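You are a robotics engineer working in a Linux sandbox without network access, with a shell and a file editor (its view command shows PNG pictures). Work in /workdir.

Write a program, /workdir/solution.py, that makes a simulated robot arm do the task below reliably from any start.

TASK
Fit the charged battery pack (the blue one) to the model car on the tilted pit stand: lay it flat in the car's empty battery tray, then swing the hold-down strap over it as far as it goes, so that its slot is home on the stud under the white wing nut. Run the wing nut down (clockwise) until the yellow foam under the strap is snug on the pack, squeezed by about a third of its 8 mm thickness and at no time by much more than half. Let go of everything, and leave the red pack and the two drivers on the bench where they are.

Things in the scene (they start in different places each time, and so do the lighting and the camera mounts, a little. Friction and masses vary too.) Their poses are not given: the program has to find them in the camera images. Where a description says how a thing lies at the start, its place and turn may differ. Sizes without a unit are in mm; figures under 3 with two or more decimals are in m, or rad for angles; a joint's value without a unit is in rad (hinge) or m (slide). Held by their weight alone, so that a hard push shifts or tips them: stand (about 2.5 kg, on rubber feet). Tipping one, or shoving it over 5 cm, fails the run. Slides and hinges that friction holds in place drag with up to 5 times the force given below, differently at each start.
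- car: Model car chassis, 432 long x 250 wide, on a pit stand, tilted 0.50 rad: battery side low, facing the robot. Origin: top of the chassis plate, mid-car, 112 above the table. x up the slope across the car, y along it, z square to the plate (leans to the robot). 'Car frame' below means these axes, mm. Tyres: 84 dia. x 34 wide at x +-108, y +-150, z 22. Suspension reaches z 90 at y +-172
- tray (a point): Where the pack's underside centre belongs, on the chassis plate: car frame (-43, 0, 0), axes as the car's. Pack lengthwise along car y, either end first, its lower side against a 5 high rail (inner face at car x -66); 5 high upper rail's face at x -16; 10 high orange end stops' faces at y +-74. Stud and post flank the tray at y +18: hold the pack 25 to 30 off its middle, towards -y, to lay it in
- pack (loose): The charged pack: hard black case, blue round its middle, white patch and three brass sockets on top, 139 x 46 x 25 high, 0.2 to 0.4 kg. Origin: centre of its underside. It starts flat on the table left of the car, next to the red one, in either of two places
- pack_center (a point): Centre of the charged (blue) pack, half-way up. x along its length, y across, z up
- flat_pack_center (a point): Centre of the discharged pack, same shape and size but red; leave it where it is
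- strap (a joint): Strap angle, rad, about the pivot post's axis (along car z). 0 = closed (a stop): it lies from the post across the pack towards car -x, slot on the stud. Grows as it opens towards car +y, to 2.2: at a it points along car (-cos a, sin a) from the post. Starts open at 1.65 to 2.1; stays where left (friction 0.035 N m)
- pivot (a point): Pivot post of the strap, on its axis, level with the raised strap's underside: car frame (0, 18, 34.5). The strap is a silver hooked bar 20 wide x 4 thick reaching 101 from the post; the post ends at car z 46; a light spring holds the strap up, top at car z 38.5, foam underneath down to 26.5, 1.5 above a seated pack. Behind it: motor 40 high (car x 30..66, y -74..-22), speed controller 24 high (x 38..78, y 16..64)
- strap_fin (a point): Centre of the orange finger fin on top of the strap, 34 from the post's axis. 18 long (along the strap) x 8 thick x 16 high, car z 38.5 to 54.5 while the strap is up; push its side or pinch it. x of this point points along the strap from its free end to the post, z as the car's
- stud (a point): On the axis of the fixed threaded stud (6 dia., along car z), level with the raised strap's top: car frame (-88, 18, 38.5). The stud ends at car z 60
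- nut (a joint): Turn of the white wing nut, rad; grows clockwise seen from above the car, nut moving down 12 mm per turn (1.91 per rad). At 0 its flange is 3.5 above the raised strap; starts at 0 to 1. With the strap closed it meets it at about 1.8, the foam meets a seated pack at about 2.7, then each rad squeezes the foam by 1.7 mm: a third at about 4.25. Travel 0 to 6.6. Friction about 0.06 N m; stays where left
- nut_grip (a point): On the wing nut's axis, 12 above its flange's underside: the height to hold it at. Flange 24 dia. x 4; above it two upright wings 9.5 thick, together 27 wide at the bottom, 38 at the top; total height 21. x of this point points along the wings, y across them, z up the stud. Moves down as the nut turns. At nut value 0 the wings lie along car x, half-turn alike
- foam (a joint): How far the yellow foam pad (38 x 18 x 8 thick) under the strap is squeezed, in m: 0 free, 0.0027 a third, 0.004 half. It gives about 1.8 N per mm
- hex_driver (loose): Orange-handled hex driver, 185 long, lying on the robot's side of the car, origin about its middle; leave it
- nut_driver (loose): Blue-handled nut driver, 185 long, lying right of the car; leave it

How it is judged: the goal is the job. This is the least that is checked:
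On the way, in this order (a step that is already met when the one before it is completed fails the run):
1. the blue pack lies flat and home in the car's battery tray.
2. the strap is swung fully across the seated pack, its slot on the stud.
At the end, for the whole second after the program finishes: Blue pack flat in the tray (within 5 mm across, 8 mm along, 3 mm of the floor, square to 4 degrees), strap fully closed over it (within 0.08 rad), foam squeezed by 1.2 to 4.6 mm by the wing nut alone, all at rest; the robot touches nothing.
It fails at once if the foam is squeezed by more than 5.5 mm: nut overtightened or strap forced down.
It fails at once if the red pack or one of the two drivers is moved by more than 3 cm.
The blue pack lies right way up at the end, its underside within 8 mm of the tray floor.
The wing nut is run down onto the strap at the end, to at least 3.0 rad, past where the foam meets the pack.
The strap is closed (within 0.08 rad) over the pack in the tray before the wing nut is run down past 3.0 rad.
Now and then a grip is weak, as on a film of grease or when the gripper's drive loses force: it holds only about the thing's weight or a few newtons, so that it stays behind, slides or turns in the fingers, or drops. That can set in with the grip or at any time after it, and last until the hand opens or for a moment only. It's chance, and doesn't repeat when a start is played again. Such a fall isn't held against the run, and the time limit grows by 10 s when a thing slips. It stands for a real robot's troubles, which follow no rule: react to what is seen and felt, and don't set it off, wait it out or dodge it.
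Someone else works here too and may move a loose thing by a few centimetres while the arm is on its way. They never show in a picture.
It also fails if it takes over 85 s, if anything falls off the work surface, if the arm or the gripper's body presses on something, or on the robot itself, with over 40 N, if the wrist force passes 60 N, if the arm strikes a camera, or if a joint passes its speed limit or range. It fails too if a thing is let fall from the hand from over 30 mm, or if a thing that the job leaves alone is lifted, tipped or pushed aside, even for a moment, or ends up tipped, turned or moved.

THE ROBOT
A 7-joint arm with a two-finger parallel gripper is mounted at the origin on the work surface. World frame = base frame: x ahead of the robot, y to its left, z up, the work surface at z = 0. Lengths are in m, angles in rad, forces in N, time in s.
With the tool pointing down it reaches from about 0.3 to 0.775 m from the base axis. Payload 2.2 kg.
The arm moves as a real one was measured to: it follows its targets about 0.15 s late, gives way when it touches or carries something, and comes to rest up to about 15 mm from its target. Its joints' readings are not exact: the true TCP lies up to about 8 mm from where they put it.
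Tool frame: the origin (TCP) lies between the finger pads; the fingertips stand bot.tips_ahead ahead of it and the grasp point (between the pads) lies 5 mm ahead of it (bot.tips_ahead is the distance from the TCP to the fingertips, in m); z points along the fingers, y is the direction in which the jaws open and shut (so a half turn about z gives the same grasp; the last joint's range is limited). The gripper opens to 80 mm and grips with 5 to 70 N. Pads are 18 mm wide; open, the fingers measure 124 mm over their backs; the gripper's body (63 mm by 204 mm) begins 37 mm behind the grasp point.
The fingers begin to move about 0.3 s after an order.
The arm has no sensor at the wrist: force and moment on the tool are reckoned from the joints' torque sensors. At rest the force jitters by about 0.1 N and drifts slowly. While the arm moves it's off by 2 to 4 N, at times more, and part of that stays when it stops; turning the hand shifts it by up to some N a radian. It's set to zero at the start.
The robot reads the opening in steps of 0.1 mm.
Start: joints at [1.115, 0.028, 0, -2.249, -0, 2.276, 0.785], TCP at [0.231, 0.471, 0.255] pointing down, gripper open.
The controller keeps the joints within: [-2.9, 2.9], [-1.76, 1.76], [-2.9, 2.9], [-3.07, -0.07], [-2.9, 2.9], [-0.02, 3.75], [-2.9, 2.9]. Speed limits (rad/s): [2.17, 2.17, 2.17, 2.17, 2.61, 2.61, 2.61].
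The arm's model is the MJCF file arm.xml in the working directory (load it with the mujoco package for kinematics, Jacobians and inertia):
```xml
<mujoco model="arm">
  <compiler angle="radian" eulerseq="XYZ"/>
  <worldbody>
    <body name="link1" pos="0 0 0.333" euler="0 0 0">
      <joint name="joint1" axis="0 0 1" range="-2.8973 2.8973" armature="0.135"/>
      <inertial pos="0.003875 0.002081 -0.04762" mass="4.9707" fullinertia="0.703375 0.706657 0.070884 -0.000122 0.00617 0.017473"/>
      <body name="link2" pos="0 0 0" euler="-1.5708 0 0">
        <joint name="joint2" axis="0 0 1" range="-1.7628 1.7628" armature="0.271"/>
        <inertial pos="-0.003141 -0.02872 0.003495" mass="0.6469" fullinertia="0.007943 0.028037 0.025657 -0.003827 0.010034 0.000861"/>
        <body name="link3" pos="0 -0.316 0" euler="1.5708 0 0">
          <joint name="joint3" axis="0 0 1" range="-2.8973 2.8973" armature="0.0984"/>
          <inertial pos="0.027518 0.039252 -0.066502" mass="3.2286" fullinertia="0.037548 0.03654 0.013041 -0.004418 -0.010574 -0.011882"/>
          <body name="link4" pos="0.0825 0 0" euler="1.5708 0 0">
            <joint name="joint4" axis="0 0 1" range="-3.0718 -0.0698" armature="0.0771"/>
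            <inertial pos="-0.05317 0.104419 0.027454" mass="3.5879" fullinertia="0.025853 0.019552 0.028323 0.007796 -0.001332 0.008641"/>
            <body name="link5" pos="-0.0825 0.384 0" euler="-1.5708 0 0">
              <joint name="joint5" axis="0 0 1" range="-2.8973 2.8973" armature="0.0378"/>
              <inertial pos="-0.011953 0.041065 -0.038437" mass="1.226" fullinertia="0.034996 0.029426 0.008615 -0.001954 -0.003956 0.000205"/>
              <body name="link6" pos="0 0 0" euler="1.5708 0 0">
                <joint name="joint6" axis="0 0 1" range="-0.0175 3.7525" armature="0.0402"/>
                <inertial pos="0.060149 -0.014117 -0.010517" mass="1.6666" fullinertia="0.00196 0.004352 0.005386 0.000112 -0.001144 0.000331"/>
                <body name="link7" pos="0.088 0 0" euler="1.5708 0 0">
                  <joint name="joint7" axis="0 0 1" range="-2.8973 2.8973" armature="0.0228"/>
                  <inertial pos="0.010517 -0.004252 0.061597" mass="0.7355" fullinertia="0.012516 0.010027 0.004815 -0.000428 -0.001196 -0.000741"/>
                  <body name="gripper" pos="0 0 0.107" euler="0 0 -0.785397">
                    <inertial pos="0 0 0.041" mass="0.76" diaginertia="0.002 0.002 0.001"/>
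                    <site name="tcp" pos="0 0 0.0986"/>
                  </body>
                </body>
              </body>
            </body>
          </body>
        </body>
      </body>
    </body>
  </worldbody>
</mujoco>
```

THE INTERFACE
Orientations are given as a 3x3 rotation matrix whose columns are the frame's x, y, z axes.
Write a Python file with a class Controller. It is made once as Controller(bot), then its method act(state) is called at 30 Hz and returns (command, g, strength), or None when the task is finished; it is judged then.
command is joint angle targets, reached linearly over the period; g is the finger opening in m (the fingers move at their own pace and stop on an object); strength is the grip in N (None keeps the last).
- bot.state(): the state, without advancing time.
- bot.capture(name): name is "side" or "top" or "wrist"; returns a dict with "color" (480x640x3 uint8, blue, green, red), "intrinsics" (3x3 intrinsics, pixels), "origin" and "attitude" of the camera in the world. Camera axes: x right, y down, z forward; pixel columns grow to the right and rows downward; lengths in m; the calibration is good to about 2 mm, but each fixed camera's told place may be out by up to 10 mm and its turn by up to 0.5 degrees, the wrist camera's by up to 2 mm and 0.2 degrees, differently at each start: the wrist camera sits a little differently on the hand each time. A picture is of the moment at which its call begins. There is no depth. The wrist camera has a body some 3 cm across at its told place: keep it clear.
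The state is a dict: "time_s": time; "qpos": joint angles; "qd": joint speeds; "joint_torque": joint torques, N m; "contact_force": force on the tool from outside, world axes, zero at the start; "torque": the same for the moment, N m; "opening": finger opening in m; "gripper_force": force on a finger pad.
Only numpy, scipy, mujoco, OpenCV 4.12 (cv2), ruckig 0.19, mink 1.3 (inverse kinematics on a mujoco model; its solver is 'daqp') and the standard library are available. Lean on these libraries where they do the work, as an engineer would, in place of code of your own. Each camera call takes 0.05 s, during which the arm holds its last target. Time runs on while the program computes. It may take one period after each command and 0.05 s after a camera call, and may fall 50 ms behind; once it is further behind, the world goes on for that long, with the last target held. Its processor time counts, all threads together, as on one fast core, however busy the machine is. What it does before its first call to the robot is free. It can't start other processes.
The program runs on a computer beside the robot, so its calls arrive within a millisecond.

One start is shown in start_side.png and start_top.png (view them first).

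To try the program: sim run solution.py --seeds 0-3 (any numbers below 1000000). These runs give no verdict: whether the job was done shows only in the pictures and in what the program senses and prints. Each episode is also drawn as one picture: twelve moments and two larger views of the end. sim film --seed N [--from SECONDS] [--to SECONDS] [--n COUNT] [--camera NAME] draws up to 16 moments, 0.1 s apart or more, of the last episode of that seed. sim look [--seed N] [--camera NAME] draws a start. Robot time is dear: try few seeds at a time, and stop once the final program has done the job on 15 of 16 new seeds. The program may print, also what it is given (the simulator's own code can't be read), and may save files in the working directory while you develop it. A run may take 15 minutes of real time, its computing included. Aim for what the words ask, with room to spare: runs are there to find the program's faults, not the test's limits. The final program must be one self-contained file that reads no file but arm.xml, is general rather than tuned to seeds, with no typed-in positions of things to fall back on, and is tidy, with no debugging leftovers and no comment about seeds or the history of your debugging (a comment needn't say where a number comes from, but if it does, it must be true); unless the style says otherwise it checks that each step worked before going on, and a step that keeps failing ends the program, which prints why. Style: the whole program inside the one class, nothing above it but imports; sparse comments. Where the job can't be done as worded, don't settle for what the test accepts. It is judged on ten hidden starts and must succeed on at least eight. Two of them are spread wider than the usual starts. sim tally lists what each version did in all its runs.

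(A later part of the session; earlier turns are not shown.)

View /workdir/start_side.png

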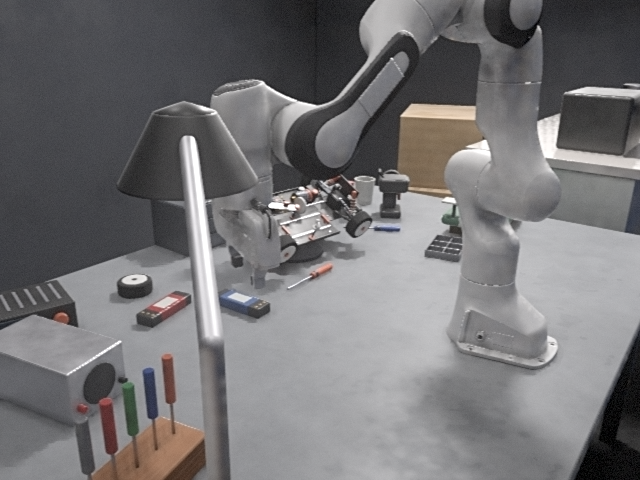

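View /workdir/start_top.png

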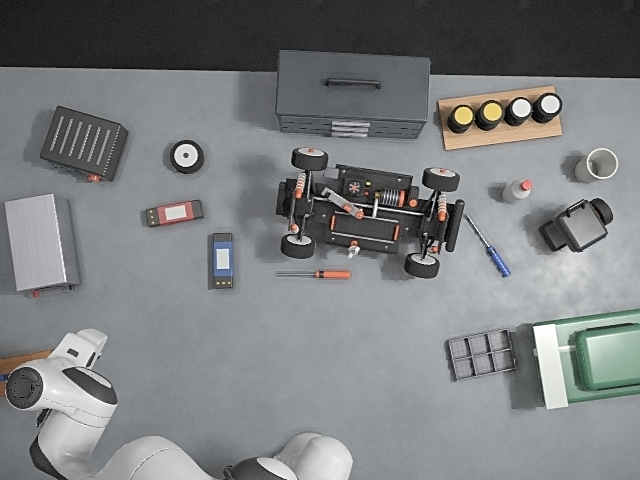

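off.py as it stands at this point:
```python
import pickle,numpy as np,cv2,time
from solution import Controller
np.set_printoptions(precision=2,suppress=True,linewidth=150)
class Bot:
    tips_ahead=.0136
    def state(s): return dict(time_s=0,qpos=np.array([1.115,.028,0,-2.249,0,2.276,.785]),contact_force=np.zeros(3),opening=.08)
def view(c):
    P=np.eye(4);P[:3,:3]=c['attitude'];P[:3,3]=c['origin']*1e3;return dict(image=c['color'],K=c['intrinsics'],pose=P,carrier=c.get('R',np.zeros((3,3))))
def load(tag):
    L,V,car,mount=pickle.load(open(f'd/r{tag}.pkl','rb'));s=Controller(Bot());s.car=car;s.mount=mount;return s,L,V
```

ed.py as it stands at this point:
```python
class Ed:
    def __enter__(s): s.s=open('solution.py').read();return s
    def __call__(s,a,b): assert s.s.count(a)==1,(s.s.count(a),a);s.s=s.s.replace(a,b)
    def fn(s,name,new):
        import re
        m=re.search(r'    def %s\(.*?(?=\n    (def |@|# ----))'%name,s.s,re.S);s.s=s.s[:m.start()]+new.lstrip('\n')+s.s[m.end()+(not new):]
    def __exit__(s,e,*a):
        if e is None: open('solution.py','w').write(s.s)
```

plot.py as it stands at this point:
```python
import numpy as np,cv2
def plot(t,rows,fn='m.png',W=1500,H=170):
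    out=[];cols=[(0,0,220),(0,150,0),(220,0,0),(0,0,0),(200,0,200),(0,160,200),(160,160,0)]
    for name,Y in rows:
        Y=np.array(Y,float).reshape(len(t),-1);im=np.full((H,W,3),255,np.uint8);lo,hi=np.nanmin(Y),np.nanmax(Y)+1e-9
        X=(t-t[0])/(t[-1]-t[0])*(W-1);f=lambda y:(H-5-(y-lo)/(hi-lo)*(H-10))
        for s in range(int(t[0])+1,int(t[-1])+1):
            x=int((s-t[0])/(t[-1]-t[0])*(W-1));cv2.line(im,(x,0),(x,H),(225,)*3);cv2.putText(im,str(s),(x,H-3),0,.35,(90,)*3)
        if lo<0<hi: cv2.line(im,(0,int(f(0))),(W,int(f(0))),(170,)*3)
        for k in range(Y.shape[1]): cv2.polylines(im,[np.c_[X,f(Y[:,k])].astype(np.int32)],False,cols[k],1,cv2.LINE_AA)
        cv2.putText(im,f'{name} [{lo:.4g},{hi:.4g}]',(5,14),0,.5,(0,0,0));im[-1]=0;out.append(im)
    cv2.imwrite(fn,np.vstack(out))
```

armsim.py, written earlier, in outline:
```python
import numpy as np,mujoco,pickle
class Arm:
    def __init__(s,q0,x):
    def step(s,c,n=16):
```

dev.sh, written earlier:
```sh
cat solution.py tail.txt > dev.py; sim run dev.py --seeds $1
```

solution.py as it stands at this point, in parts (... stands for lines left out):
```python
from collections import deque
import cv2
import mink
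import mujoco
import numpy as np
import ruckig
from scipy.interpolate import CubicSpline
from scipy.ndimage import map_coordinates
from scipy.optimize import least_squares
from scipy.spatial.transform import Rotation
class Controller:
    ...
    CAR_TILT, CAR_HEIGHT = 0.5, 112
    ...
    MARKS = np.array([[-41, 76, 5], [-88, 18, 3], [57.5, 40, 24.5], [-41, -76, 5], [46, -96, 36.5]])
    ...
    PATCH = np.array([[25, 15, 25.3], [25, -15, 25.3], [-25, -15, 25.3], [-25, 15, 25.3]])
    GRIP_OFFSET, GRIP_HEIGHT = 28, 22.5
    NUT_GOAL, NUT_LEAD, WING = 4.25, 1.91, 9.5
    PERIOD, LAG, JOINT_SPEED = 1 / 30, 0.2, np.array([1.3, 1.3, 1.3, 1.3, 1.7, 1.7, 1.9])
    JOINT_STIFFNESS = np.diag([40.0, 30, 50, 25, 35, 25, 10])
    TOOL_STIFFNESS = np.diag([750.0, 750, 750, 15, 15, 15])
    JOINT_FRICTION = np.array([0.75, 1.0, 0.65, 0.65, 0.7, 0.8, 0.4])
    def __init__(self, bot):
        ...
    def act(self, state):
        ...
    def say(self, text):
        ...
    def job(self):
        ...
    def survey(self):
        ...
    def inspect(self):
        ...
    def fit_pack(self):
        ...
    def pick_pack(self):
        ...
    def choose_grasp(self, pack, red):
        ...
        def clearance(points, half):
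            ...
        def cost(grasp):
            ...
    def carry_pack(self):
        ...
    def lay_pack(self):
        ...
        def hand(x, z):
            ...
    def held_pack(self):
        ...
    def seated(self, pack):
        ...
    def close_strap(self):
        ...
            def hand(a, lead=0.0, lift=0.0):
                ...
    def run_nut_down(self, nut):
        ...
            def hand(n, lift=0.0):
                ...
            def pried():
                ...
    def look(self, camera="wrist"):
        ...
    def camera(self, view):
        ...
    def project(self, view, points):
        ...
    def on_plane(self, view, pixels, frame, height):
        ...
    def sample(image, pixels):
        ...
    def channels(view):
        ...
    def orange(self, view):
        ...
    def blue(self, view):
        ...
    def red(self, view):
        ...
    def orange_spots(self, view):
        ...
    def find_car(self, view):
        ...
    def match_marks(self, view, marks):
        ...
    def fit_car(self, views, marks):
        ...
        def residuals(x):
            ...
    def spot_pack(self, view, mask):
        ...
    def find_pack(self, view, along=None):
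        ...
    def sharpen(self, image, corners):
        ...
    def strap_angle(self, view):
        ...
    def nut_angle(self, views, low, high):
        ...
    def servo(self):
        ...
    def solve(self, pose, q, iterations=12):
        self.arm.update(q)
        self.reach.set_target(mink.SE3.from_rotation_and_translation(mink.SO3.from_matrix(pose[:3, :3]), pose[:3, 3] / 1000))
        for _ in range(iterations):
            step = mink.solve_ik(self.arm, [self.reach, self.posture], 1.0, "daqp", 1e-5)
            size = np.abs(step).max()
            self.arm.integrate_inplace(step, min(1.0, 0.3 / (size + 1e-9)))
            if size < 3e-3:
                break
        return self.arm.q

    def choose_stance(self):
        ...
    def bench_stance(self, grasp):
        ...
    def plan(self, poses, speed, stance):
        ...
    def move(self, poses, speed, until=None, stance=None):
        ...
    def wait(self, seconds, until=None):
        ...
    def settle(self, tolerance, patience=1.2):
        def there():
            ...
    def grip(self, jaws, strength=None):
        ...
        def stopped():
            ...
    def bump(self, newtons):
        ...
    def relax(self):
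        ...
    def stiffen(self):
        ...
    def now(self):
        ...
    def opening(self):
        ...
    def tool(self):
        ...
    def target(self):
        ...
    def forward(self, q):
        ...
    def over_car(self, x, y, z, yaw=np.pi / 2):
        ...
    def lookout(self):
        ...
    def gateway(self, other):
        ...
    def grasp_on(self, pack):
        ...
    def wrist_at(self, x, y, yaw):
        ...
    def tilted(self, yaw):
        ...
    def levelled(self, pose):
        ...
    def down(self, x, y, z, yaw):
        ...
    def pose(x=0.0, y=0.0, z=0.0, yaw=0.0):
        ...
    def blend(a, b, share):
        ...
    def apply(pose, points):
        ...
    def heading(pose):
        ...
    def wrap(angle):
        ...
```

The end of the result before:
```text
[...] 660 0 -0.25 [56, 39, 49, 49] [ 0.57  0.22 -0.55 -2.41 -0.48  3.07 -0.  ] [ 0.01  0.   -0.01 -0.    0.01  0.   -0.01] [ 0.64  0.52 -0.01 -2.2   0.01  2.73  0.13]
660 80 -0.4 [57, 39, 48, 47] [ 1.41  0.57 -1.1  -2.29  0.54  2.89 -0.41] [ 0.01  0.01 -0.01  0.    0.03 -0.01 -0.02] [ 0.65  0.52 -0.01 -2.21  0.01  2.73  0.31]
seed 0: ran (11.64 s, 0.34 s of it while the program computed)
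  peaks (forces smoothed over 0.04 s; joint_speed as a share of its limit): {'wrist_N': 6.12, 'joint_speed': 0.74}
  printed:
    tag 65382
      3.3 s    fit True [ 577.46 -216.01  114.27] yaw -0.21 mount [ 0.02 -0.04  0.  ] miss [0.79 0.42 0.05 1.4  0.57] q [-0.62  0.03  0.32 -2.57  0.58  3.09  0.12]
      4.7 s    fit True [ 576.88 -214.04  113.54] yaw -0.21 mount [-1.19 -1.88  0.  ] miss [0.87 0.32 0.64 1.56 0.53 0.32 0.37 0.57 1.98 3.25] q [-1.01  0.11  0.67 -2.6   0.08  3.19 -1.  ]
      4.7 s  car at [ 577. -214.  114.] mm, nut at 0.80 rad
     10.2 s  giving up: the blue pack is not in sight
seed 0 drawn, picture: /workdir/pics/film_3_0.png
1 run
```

```bash
cd /workdir; cat > show.py <<'E'
from off import *
import sys
s,L,V=load(sys.argv[1]);V=eval('V['+(sys.argv[2] if len(sys.argv)>2 else ':')+']');I=[]
for v in V[:12]:
    im=v['image'].copy();cv2.putText(im,f"{v['t']:.1f}",(5,25),0,.8,(0,255,0),2);I.append(im)
while len(I)%3: I.append(I[0]*0)
cv2.imwrite('m.png',cv2.resize(np.vstack([np.hstack(I[k:k+3]) for k in range(0,len(I),3)]),None,fx=.8,fy=.8,interpolation=cv2.INTER_AREA))
E
python show.py 65382 3:
```

View /workdir/m.png

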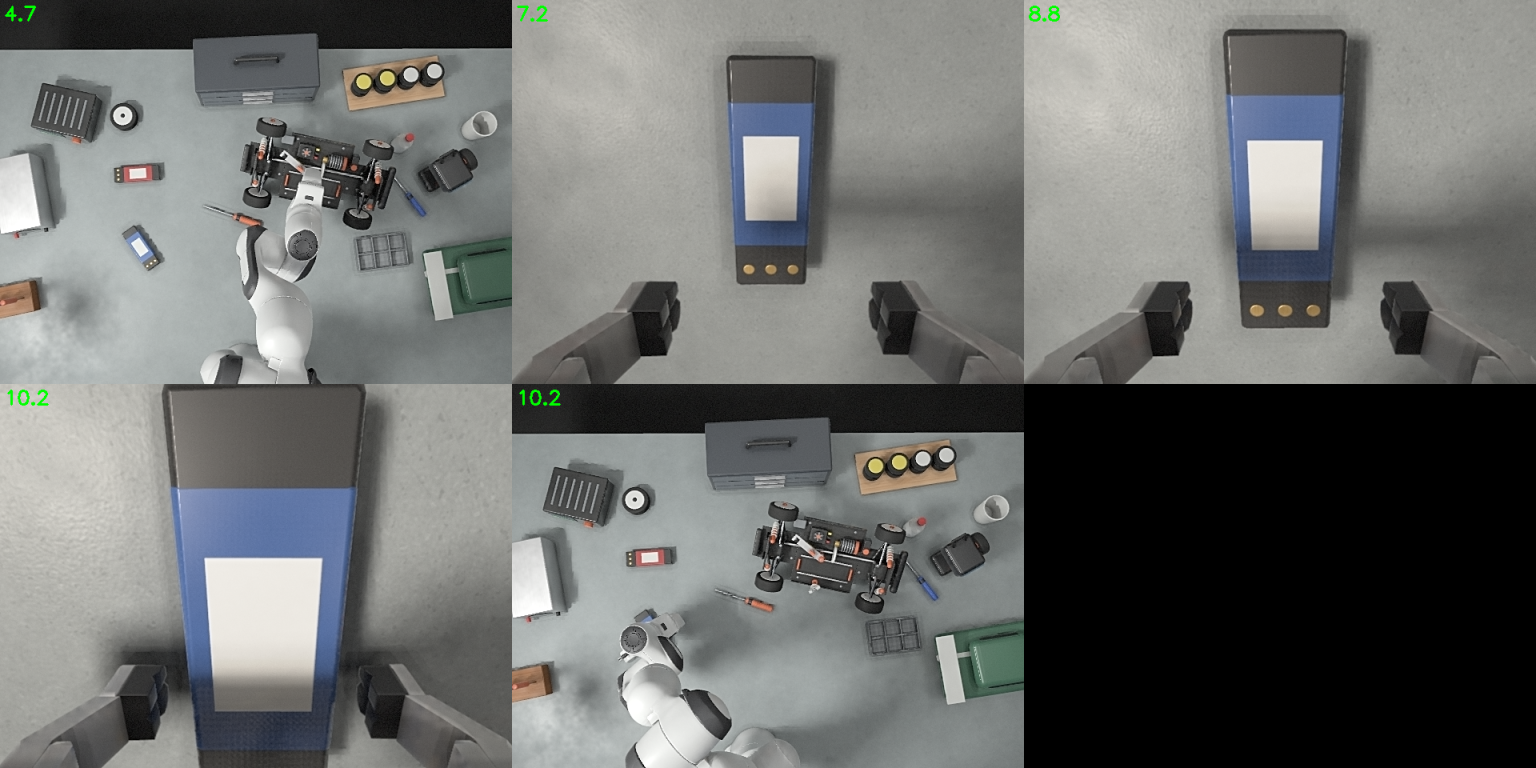

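```bash
cd /workdir; cat > t2.py <<'E'
from off import *
from scipy.optimize import least_squares
from scipy.spatial.transform import Rotation as R
s,L,V=load(65382);C=[];o=s.sharpen
s.sharpen=lambda *a:(C.append(o(*a)),C[-1])[1]
V=V[4:7]+[view(c) for c in pickle.load(open('d/probe.pkl','rb'))[0][:3]]
P=[s.find_pack(v) for v in V];print(C)
def res(x):
    T=s.pose(*x[:3]);T[:3,:3]=R.from_rotvec(x[3:6]).as_matrix();p=np.sign(s.PATCH)*[x[6],x[7],25.3]
    return np.ravel([s.project(v,s.apply(T,p))-c for v,c in zip(V,C)])
r=least_squares(res,[368,309,0,0,0,.6,25,15]);print(r.x,r.fun)
E
python t2.py
```

```text
[array([[288.21, 169.95],
       [358.48, 170.09],
       [355.06, 275.49],
       [291.44, 275.1 ]], dtype=float32), array([[278.28, 175.14],
       [373.04, 175.15],
       [367.28, 312.15],
       [284.48, 312.18]], dtype=float32), array([[293.12, 189.47],
       [348.62, 184.35],
       [354.79, 267.51],
       [303.75, 271.79]], dtype=float32), array([[271.  , 243.97],
       [357.86, 236.42],
       [366.23, 355.28],
       [289.73, 361.45]], dtype=float32), array([[311.13, 162.9 ],
       [344.87, 159.79],
       [348.96, 213.87],
       [316.53, 216.66]], dtype=float32)]
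[-1.56e+09 -1.03e+09 -4.83e+09  8.63e-04 -3.59e-02  6.33e-01  7.30e+08  4.38e+08] [ -3.21  19.17  -5.23  18.28  -3.23  12.58  -0.97  13.42   6.88  15.62 -19.67  14.64 -14.97 -22.64   6.44 -22.04  -7.97  -0.45   4.78   3.79  -2.64
  20.35 -12.95  16.6   20.86 -58.85   2.   -58.75   1.47 -77.93  17.02 -78.15 -19.8   24.71  14.41  20.38  18.24  65.94 -10.32  69.14]
```

```bash
cd /workdir; cat > t3.py <<'E'
from off import *
s,L,V=load(65382);v=V[6];m=s.blue(v);cv2.imwrite('m.png',np.hstack([v['image'],cv2.cvtColor(m*255,8)]))
cs,l=cv2.findContours(m,cv2.RETR_CCOMP,cv2.CHAIN_APPROX_SIMPLE)
for c,k in zip(cs,l[0]):
    if cv2.contourArea(c)>500: print(k,cv2.contourArea(c),cv2.approxPolyN(cv2.convexHull(c),4))
E
python t3.py; sed -i 's/V\[4:7\]/V[4:6]/' t2.py; python t2.py | tail -2
```

View /workdir/m.png

```text
[30  7  9 -1] 1575.0 [[[410 423]
  [407 455]
  [308 456]
  [346 423]]]
[-1 36 38 -1] 28949.5 [[[445 129]
  [417 408]
  [243 457]
  [213 129]]]
[365.51 309.32   1.05  -0.     0.01   0.62  25.08  15.13] [ 0.07 -0.03  0.01  0.01  0.03 -0.16  0.03  0.08  1.87 -0.31  1.77 -0.4   1.61 -0.29  1.24 -0.27 -1.36  0.62 -1.56  0.45 -1.33  0.24 -1.23  0.48
  0.43  0.01  0.37 -0.41  0.36 -0.15  0.17  0.04 -3.1   1.13 -3.24  1.   -2.93  0.68 -2.61  0.83]
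```

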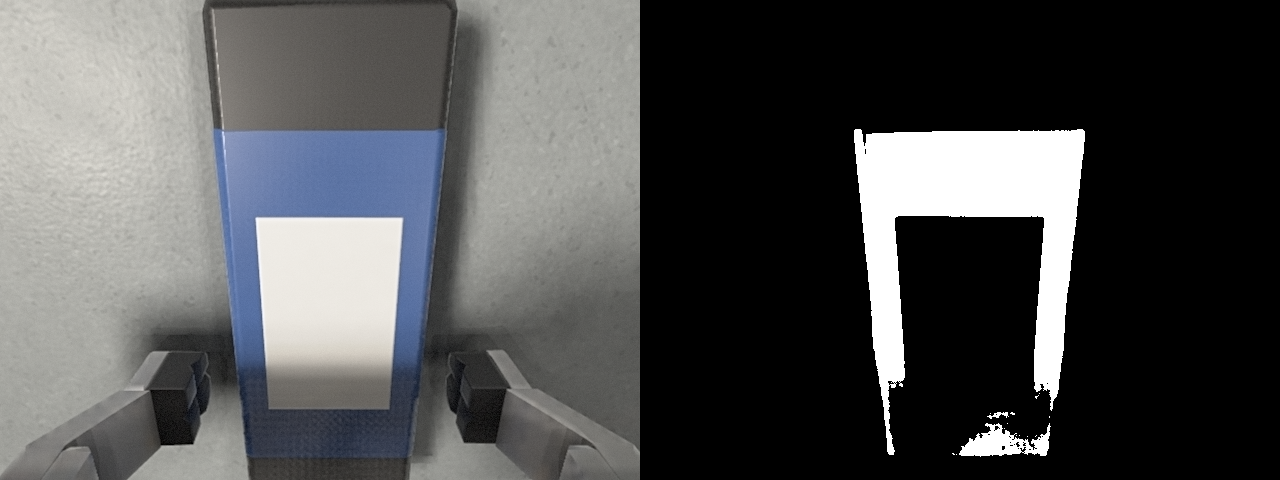

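```bash
cd /workdir; python - <<'E'
from ed import Ed
with Ed() as r:
    r('"daqp", 1e-5','"daqp", 2e-6')
    r.fn('find_pack','''
    def patches(self, view):
        """Yields the corners of quadrangles that have blue around them."""
        b, _, r = self.channels(view)
        blueness = (b - r) / (b + r + 10)
        edges = cv2.Canny(np.uint8(80 * np.log(r / 12 + 1)), 20, 50)
        masks = [cv2.dilate(edges, np.ones((3, 3))) == 0] + [blueness < level for level in (0.16, 0.1, 0.05, 0.25)]
        for mask in masks:
            for contour in cv2.findContours(np.uint8(mask), cv2.RETR_LIST, cv2.CHAIN_APPROX_SIMPLE)[0]:
                area, hull = cv2.contourArea(contour), cv2.convexHull(contour)
                if not 800 < area < 60000 or len(hull) < 4:
                    continue
                corners = np.float32(cv2.approxPolyN(hull, 4)).reshape(4, 2)
                centre = corners.mean(0)
                corners = corners[np.argsort(np.arctan2(*(corners - centre).T[::-1]))]
                rim = np.vstack([corners, (corners + np.roll(corners, 1, 0)) / 2]) - centre
                outside, inside = (self.sample(blueness, centre + scale * rim) for scale in (1.25, 0.75))
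                if area > 0.85 * cv2.contourArea(corners) and np.median(outside - inside) > 0.07:
                    yield self.sharpen(r, corners)

    def find_pack(self, view, along=None):
        """Pose of the blue pack from its white patch, with x the way of the frame `along`."""
        for corners in self.patches(view):
            fits = []
            for first in (0, 1):
                pixels = np.float64(np.roll(corners, first, 0))
                _, turn, shift = cv2.solvePnP(self.PATCH, pixels, view["K"], None)
                pack = self.pose(*shift.ravel())
                pack[:3, :3] = cv2.Rodrigues(turn)[0]
                pack = self.camera(view) @ pack
                fits.append((np.abs(self.project(view, self.apply(pack, self.PATCH)) - pixels).max(), pack))
            miss, pack = min(fits, key=lambda fit: fit[0])
            if miss < 2:
                backwards = along is not None and pack[:3, 0] @ along[:3, 0] < 0
                return pack @ self.pose(yaw=np.pi * backwards)
        return None
''')
E
python -c "
from off import *
s,L,V=load(65382)
for v in V: t=time.time();p=s.find_pack(v);print(None if p is None else p[:3,2:].T.ravel(),time.time()-t)
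" && bash dev.sh 0
```

```text
[  -0.93   -0.      0.37  473.72 -103.41 1364.54] 0.03685760498046875
None 0.01219797134399414
None 0.012554407119750977
None 0.013581991195678711
[ -0.01   0.     1.   366.23 309.53   2.34] 0.008536577224731445
[ -0.01   0.     1.   365.65 309.92   1.96] 0.006896018981933594
[ -0.     0.     1.   365.29 310.06   1.6 ] 0.008640527725219727
None 0.010674715042114258
seed 0: ran (48.16 s, 0.24 s of it while the program computed)
  peaks (forces smoothed over 0.04 s; joint_speed as a share of its limit): {'wrist_N': 9.12, 'joint_speed': 0.83}
  printed:
    tag 65382
      3.3 s    fit True [ 577.42 -215.99  114.36] yaw -0.21 mount [ 0.02 -0.04  0.  ] miss [0.55 0.35 0.2  1.35 0.64] q [-0.62  0.03  0.31 -2.57  0.58  3.09  0.12]
      4.7 s    fit True [ 576.84 -214.01  113.58] yaw -0.21 mount [-1.21 -1.89  0.  ] miss [0.63 0.27 0.66 1.53 0.56 0.4  0.37 0.48 1.99 3.34] q [-1.01  0.11  0.67 -2.6   0.07  3.19 -0.99]
      4.7 s  car at [ 577. -214.  114.] mm, nut at 0.82 rad
     11.0 s  grip 45.6
     11.0 s    held [27.43 -0.4  -2.38] n [-0.01 -0.  ] yaw -0.002 open 45.6
     11.9 s    held [27.51 -0.4  -2.31] n [ 0. -0.] yaw -0.002 open 45.6
     15.6 s    held [27.68 -0.49 -2.38] n [-0. -0.] yaw -0.002 open 45.6
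     18.3 s    held [27.68 -0.49 -2.39] n [-0. -0.] yaw -0.002 open 45.6
     20.3 s  down [-40.6  -0.2   0.5]
     24.3 s  pack lies [ 0.3 -0.2  2.2] mm from home, tilted 0.02 rad
     35.0 s    fit True [ 576.24 -216.52  113.89] yaw -0.20 mount [-1.2  -1.89  0.  ] miss [1.33 0.98 0.38] q [-0.74  0.08  0.48 -2.58  0.6   3.14 -1.45]
     35.0 s  strap at -0.027 rad
     39.5 s  nut grip 10.3
     43.0 s  nut turned to 4.25 grip 10.3
     46.8 s  nut seen at 4.25
     46.8 s  done
seed 0 drawn, picture: /workdir/pics/film_4_0.png
1 run
```

```bash
cd /workdir; python show.py 65382 7:; cat > pl.py <<'E'
from off import *
from plot import plot
import sys
s,L,V=load(sys.argv[1])
if len(sys.argv)>2: L=[l for l in L if float(sys.argv[2])<l[0]['time_s']<float(sys.argv[3])]
t=np.array([l[0]['time_s'] for l in L]);I=np.linalg.inv(s.car);R=s.car[:3,:3]
P=np.array([(I@l[3])[:3,3] for l in L]);T=np.array([(I@l[4])[:3,3] for l in L]);Td=np.array([np.interp(t-.2,t,k) for k in T.T]).T
plot(t,[('pos',P.clip(-100,130)),('err',(P-Td).clip(-6,6)),('F',[l[0]['contact_force']@R for l in L]),('tau7',[l[0]['joint_torque'][6] for l in L]),('open,gf',[[l[0]['opening']*1e3,l[0]['gripper_force']] for l in L]),('q',[l[0]['qpos'] for l in L])],'m2.png',H=190)
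E
python pl.py 65382
```

View /workdir/m.png

View /workdir/m2.png

View /workdir/pics/film_4_0.png

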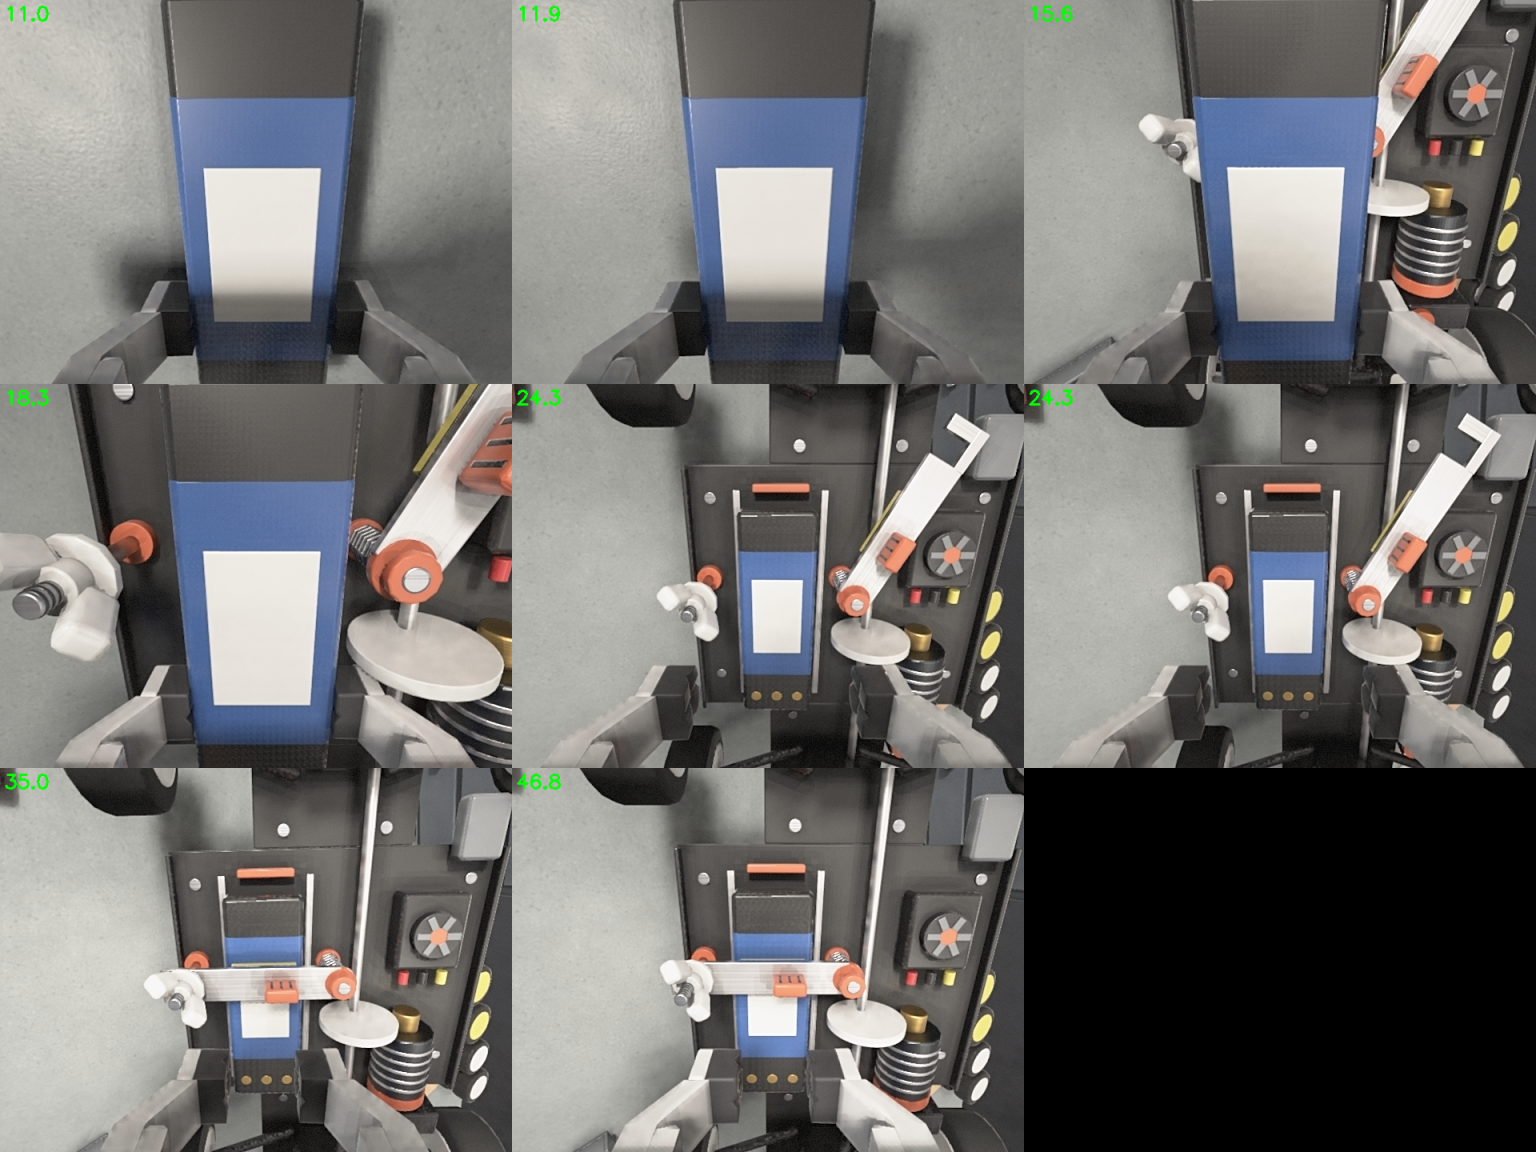

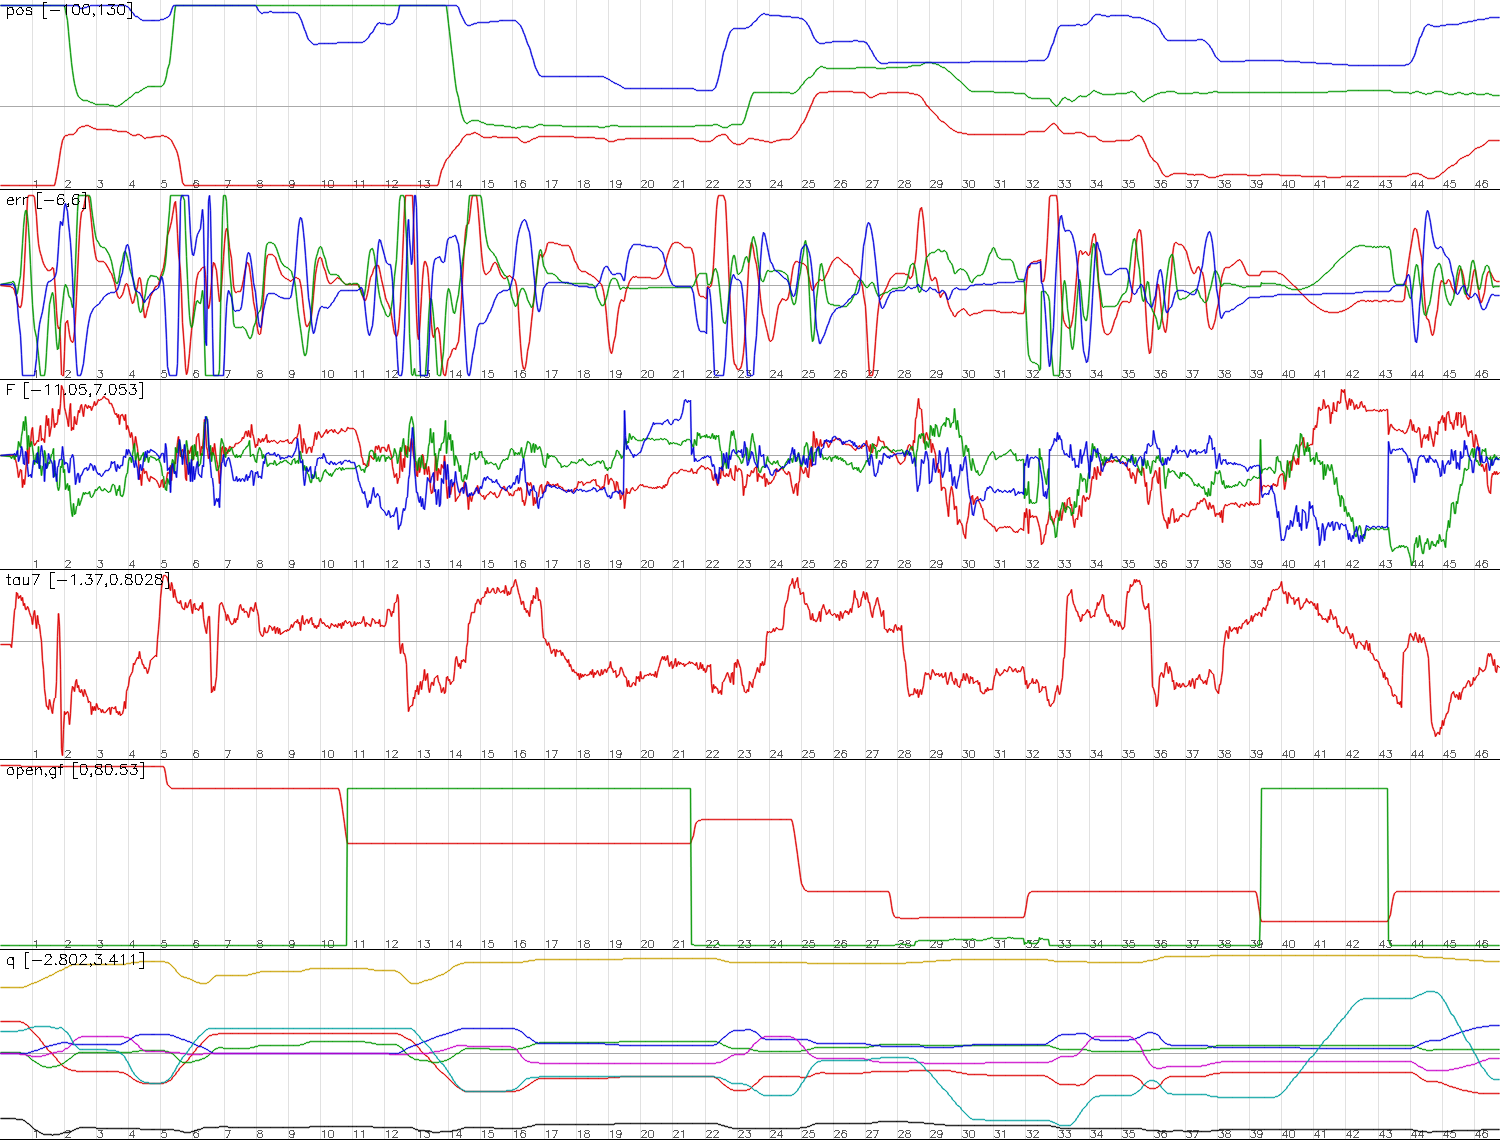

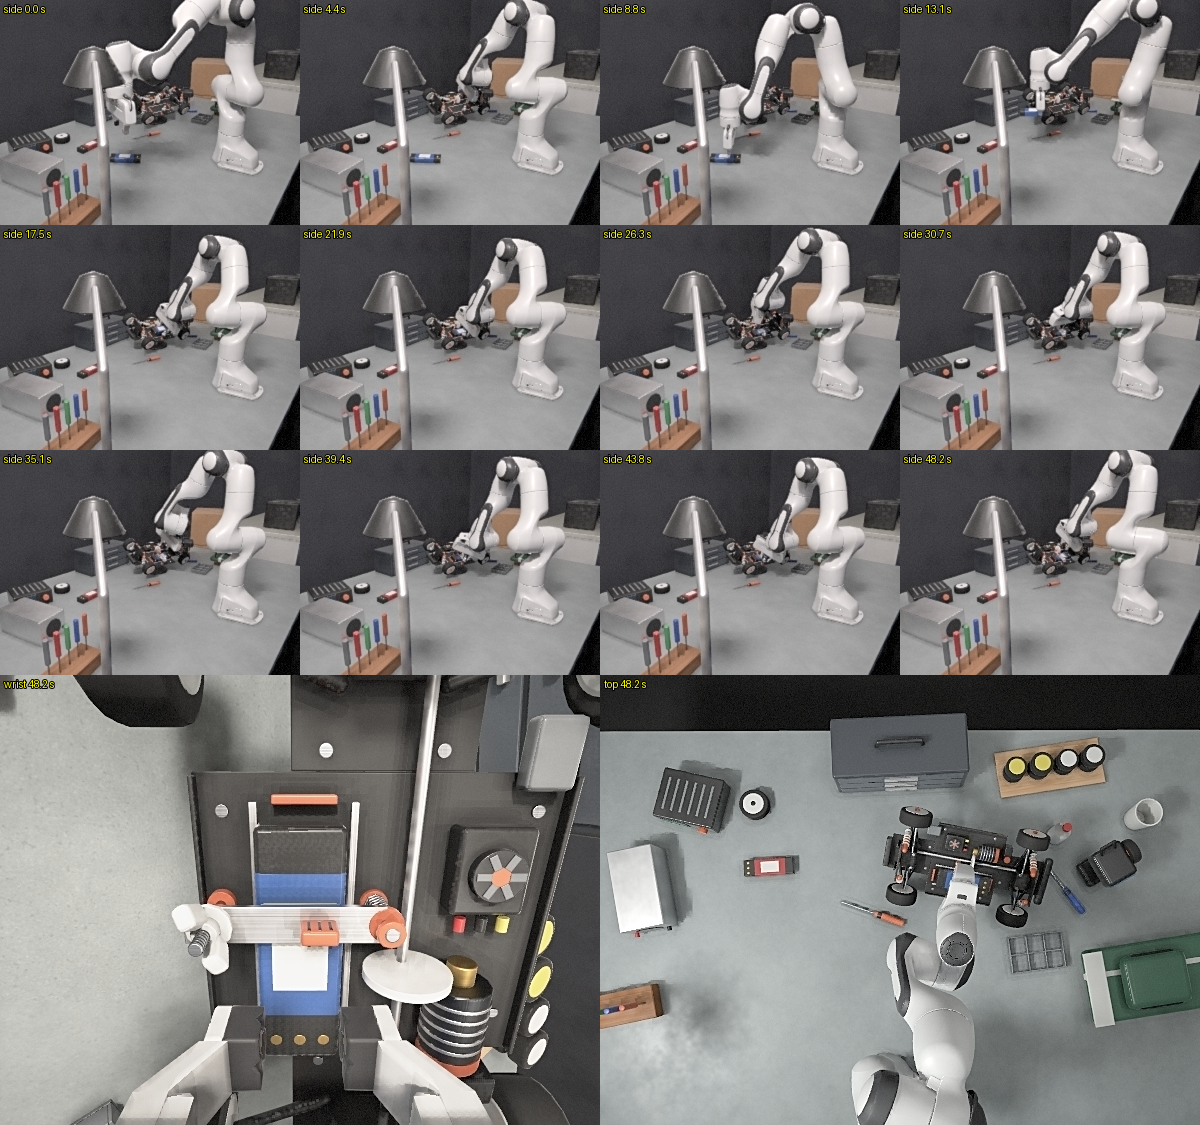

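```bash
cd /workdir; cat > fit2.py <<'E'
from armsim import *
from scipy.optimize import least_squares
np.set_printoptions(precision=4,suppress=True)
L=pickle.load(open('d/r65382.pkl','rb'))[0];L=[l for l in L if l[0]['time_s']<10.4]
t=np.array([l[0]['time_s'] for l in L]);q=np.array([l[0]['qpos'] for l in L]);c=np.array([l[2] for l in L])
def r(x):
    a=Arm(q[0],x);return (np.array([a.step(c[i],round((t[i+1]-t[i])*480)) for i in range(len(t)-1)])-q[1:]).ravel()
x=np.load('d/arm.npy');print(r(x).reshape(-1,7).std(0))
o=least_squares(r,x,diff_step=.03,x_scale=x,max_nfev=25);print(o.x,o.fun.reshape(-1,7).std(0));np.save('d/arm2.npy',o.x)
E
python fit2.py
python - <<'E'
from off import *
s,L,V=load(65382);t=np.array([l[0]['time_s'] for l in L])
for v in V[1:3]+V[11:]:
    p,_=s.match_marks(v,s.MARKS[:3]);print(round(v['t'],1),np.array([s.on_plane(v,p[i:i+1],s.car,m[2])[0,:2]-m[:2] for i,m in enumerate(s.MARKS[:3])]).ravel(),L[abs(t-v['t']).argmin()][0]['qpos'],L[abs(t-v['t']).argmin()][0]['joint_torque'][[0,2,4,6]])
E
```

```text
[0.0028 0.0044 0.0033 0.0054 0.0032 0.0061 0.0083]
[1.4951 1.0803 1.1185 0.8063 1.0073 1.3148 0.6049 1.2786 1.2102 1.7759
 1.916  0.7722 1.7405 0.0806 5.8788] [0.0032 0.0035 0.0031 0.0043 0.0026 0.0033 0.003 ]
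3.3 [ 0.85  3.25 -0.38  3.28  0.56  2.07] [-0.62  0.04  0.32 -2.56  0.58  3.09  0.13] [ 0.71  1.18  0.24 -0.85]
4.7 [0.53 3.   0.09 2.94 0.23 2.36] [-1.02  0.11  0.68 -2.61  0.07  3.19 -1.01] [ 0.23  2.12 -0.74 -0.23]
24.3 [1.04 1.99 0.71 2.44 0.54 1.49] [-0.77  0.07  0.5  -2.58  0.59  3.14 -1.44] [-0.29  0.71 -0.58  0.15]
24.3 [1.01 2.   0.66 2.49 0.57 1.53] [-0.77  0.07  0.5  -2.58  0.59  3.14 -1.44] [-0.29  0.71 -0.58  0.15]
35.0 [-0.09 -0.61 -0.05  0.56  0.14  0.08] [-0.74  0.07  0.48 -2.58  0.61  3.14 -1.45] [ 0.91  1.72 -0.88  0.21]
46.8 [-1.08  0.41 -0.46  2.99 -0.69  1.1 ] [-1.38  0.14  0.96 -2.62 -0.15  3.19 -0.89] [ 0.41  4.    0.44 -0.31]
```

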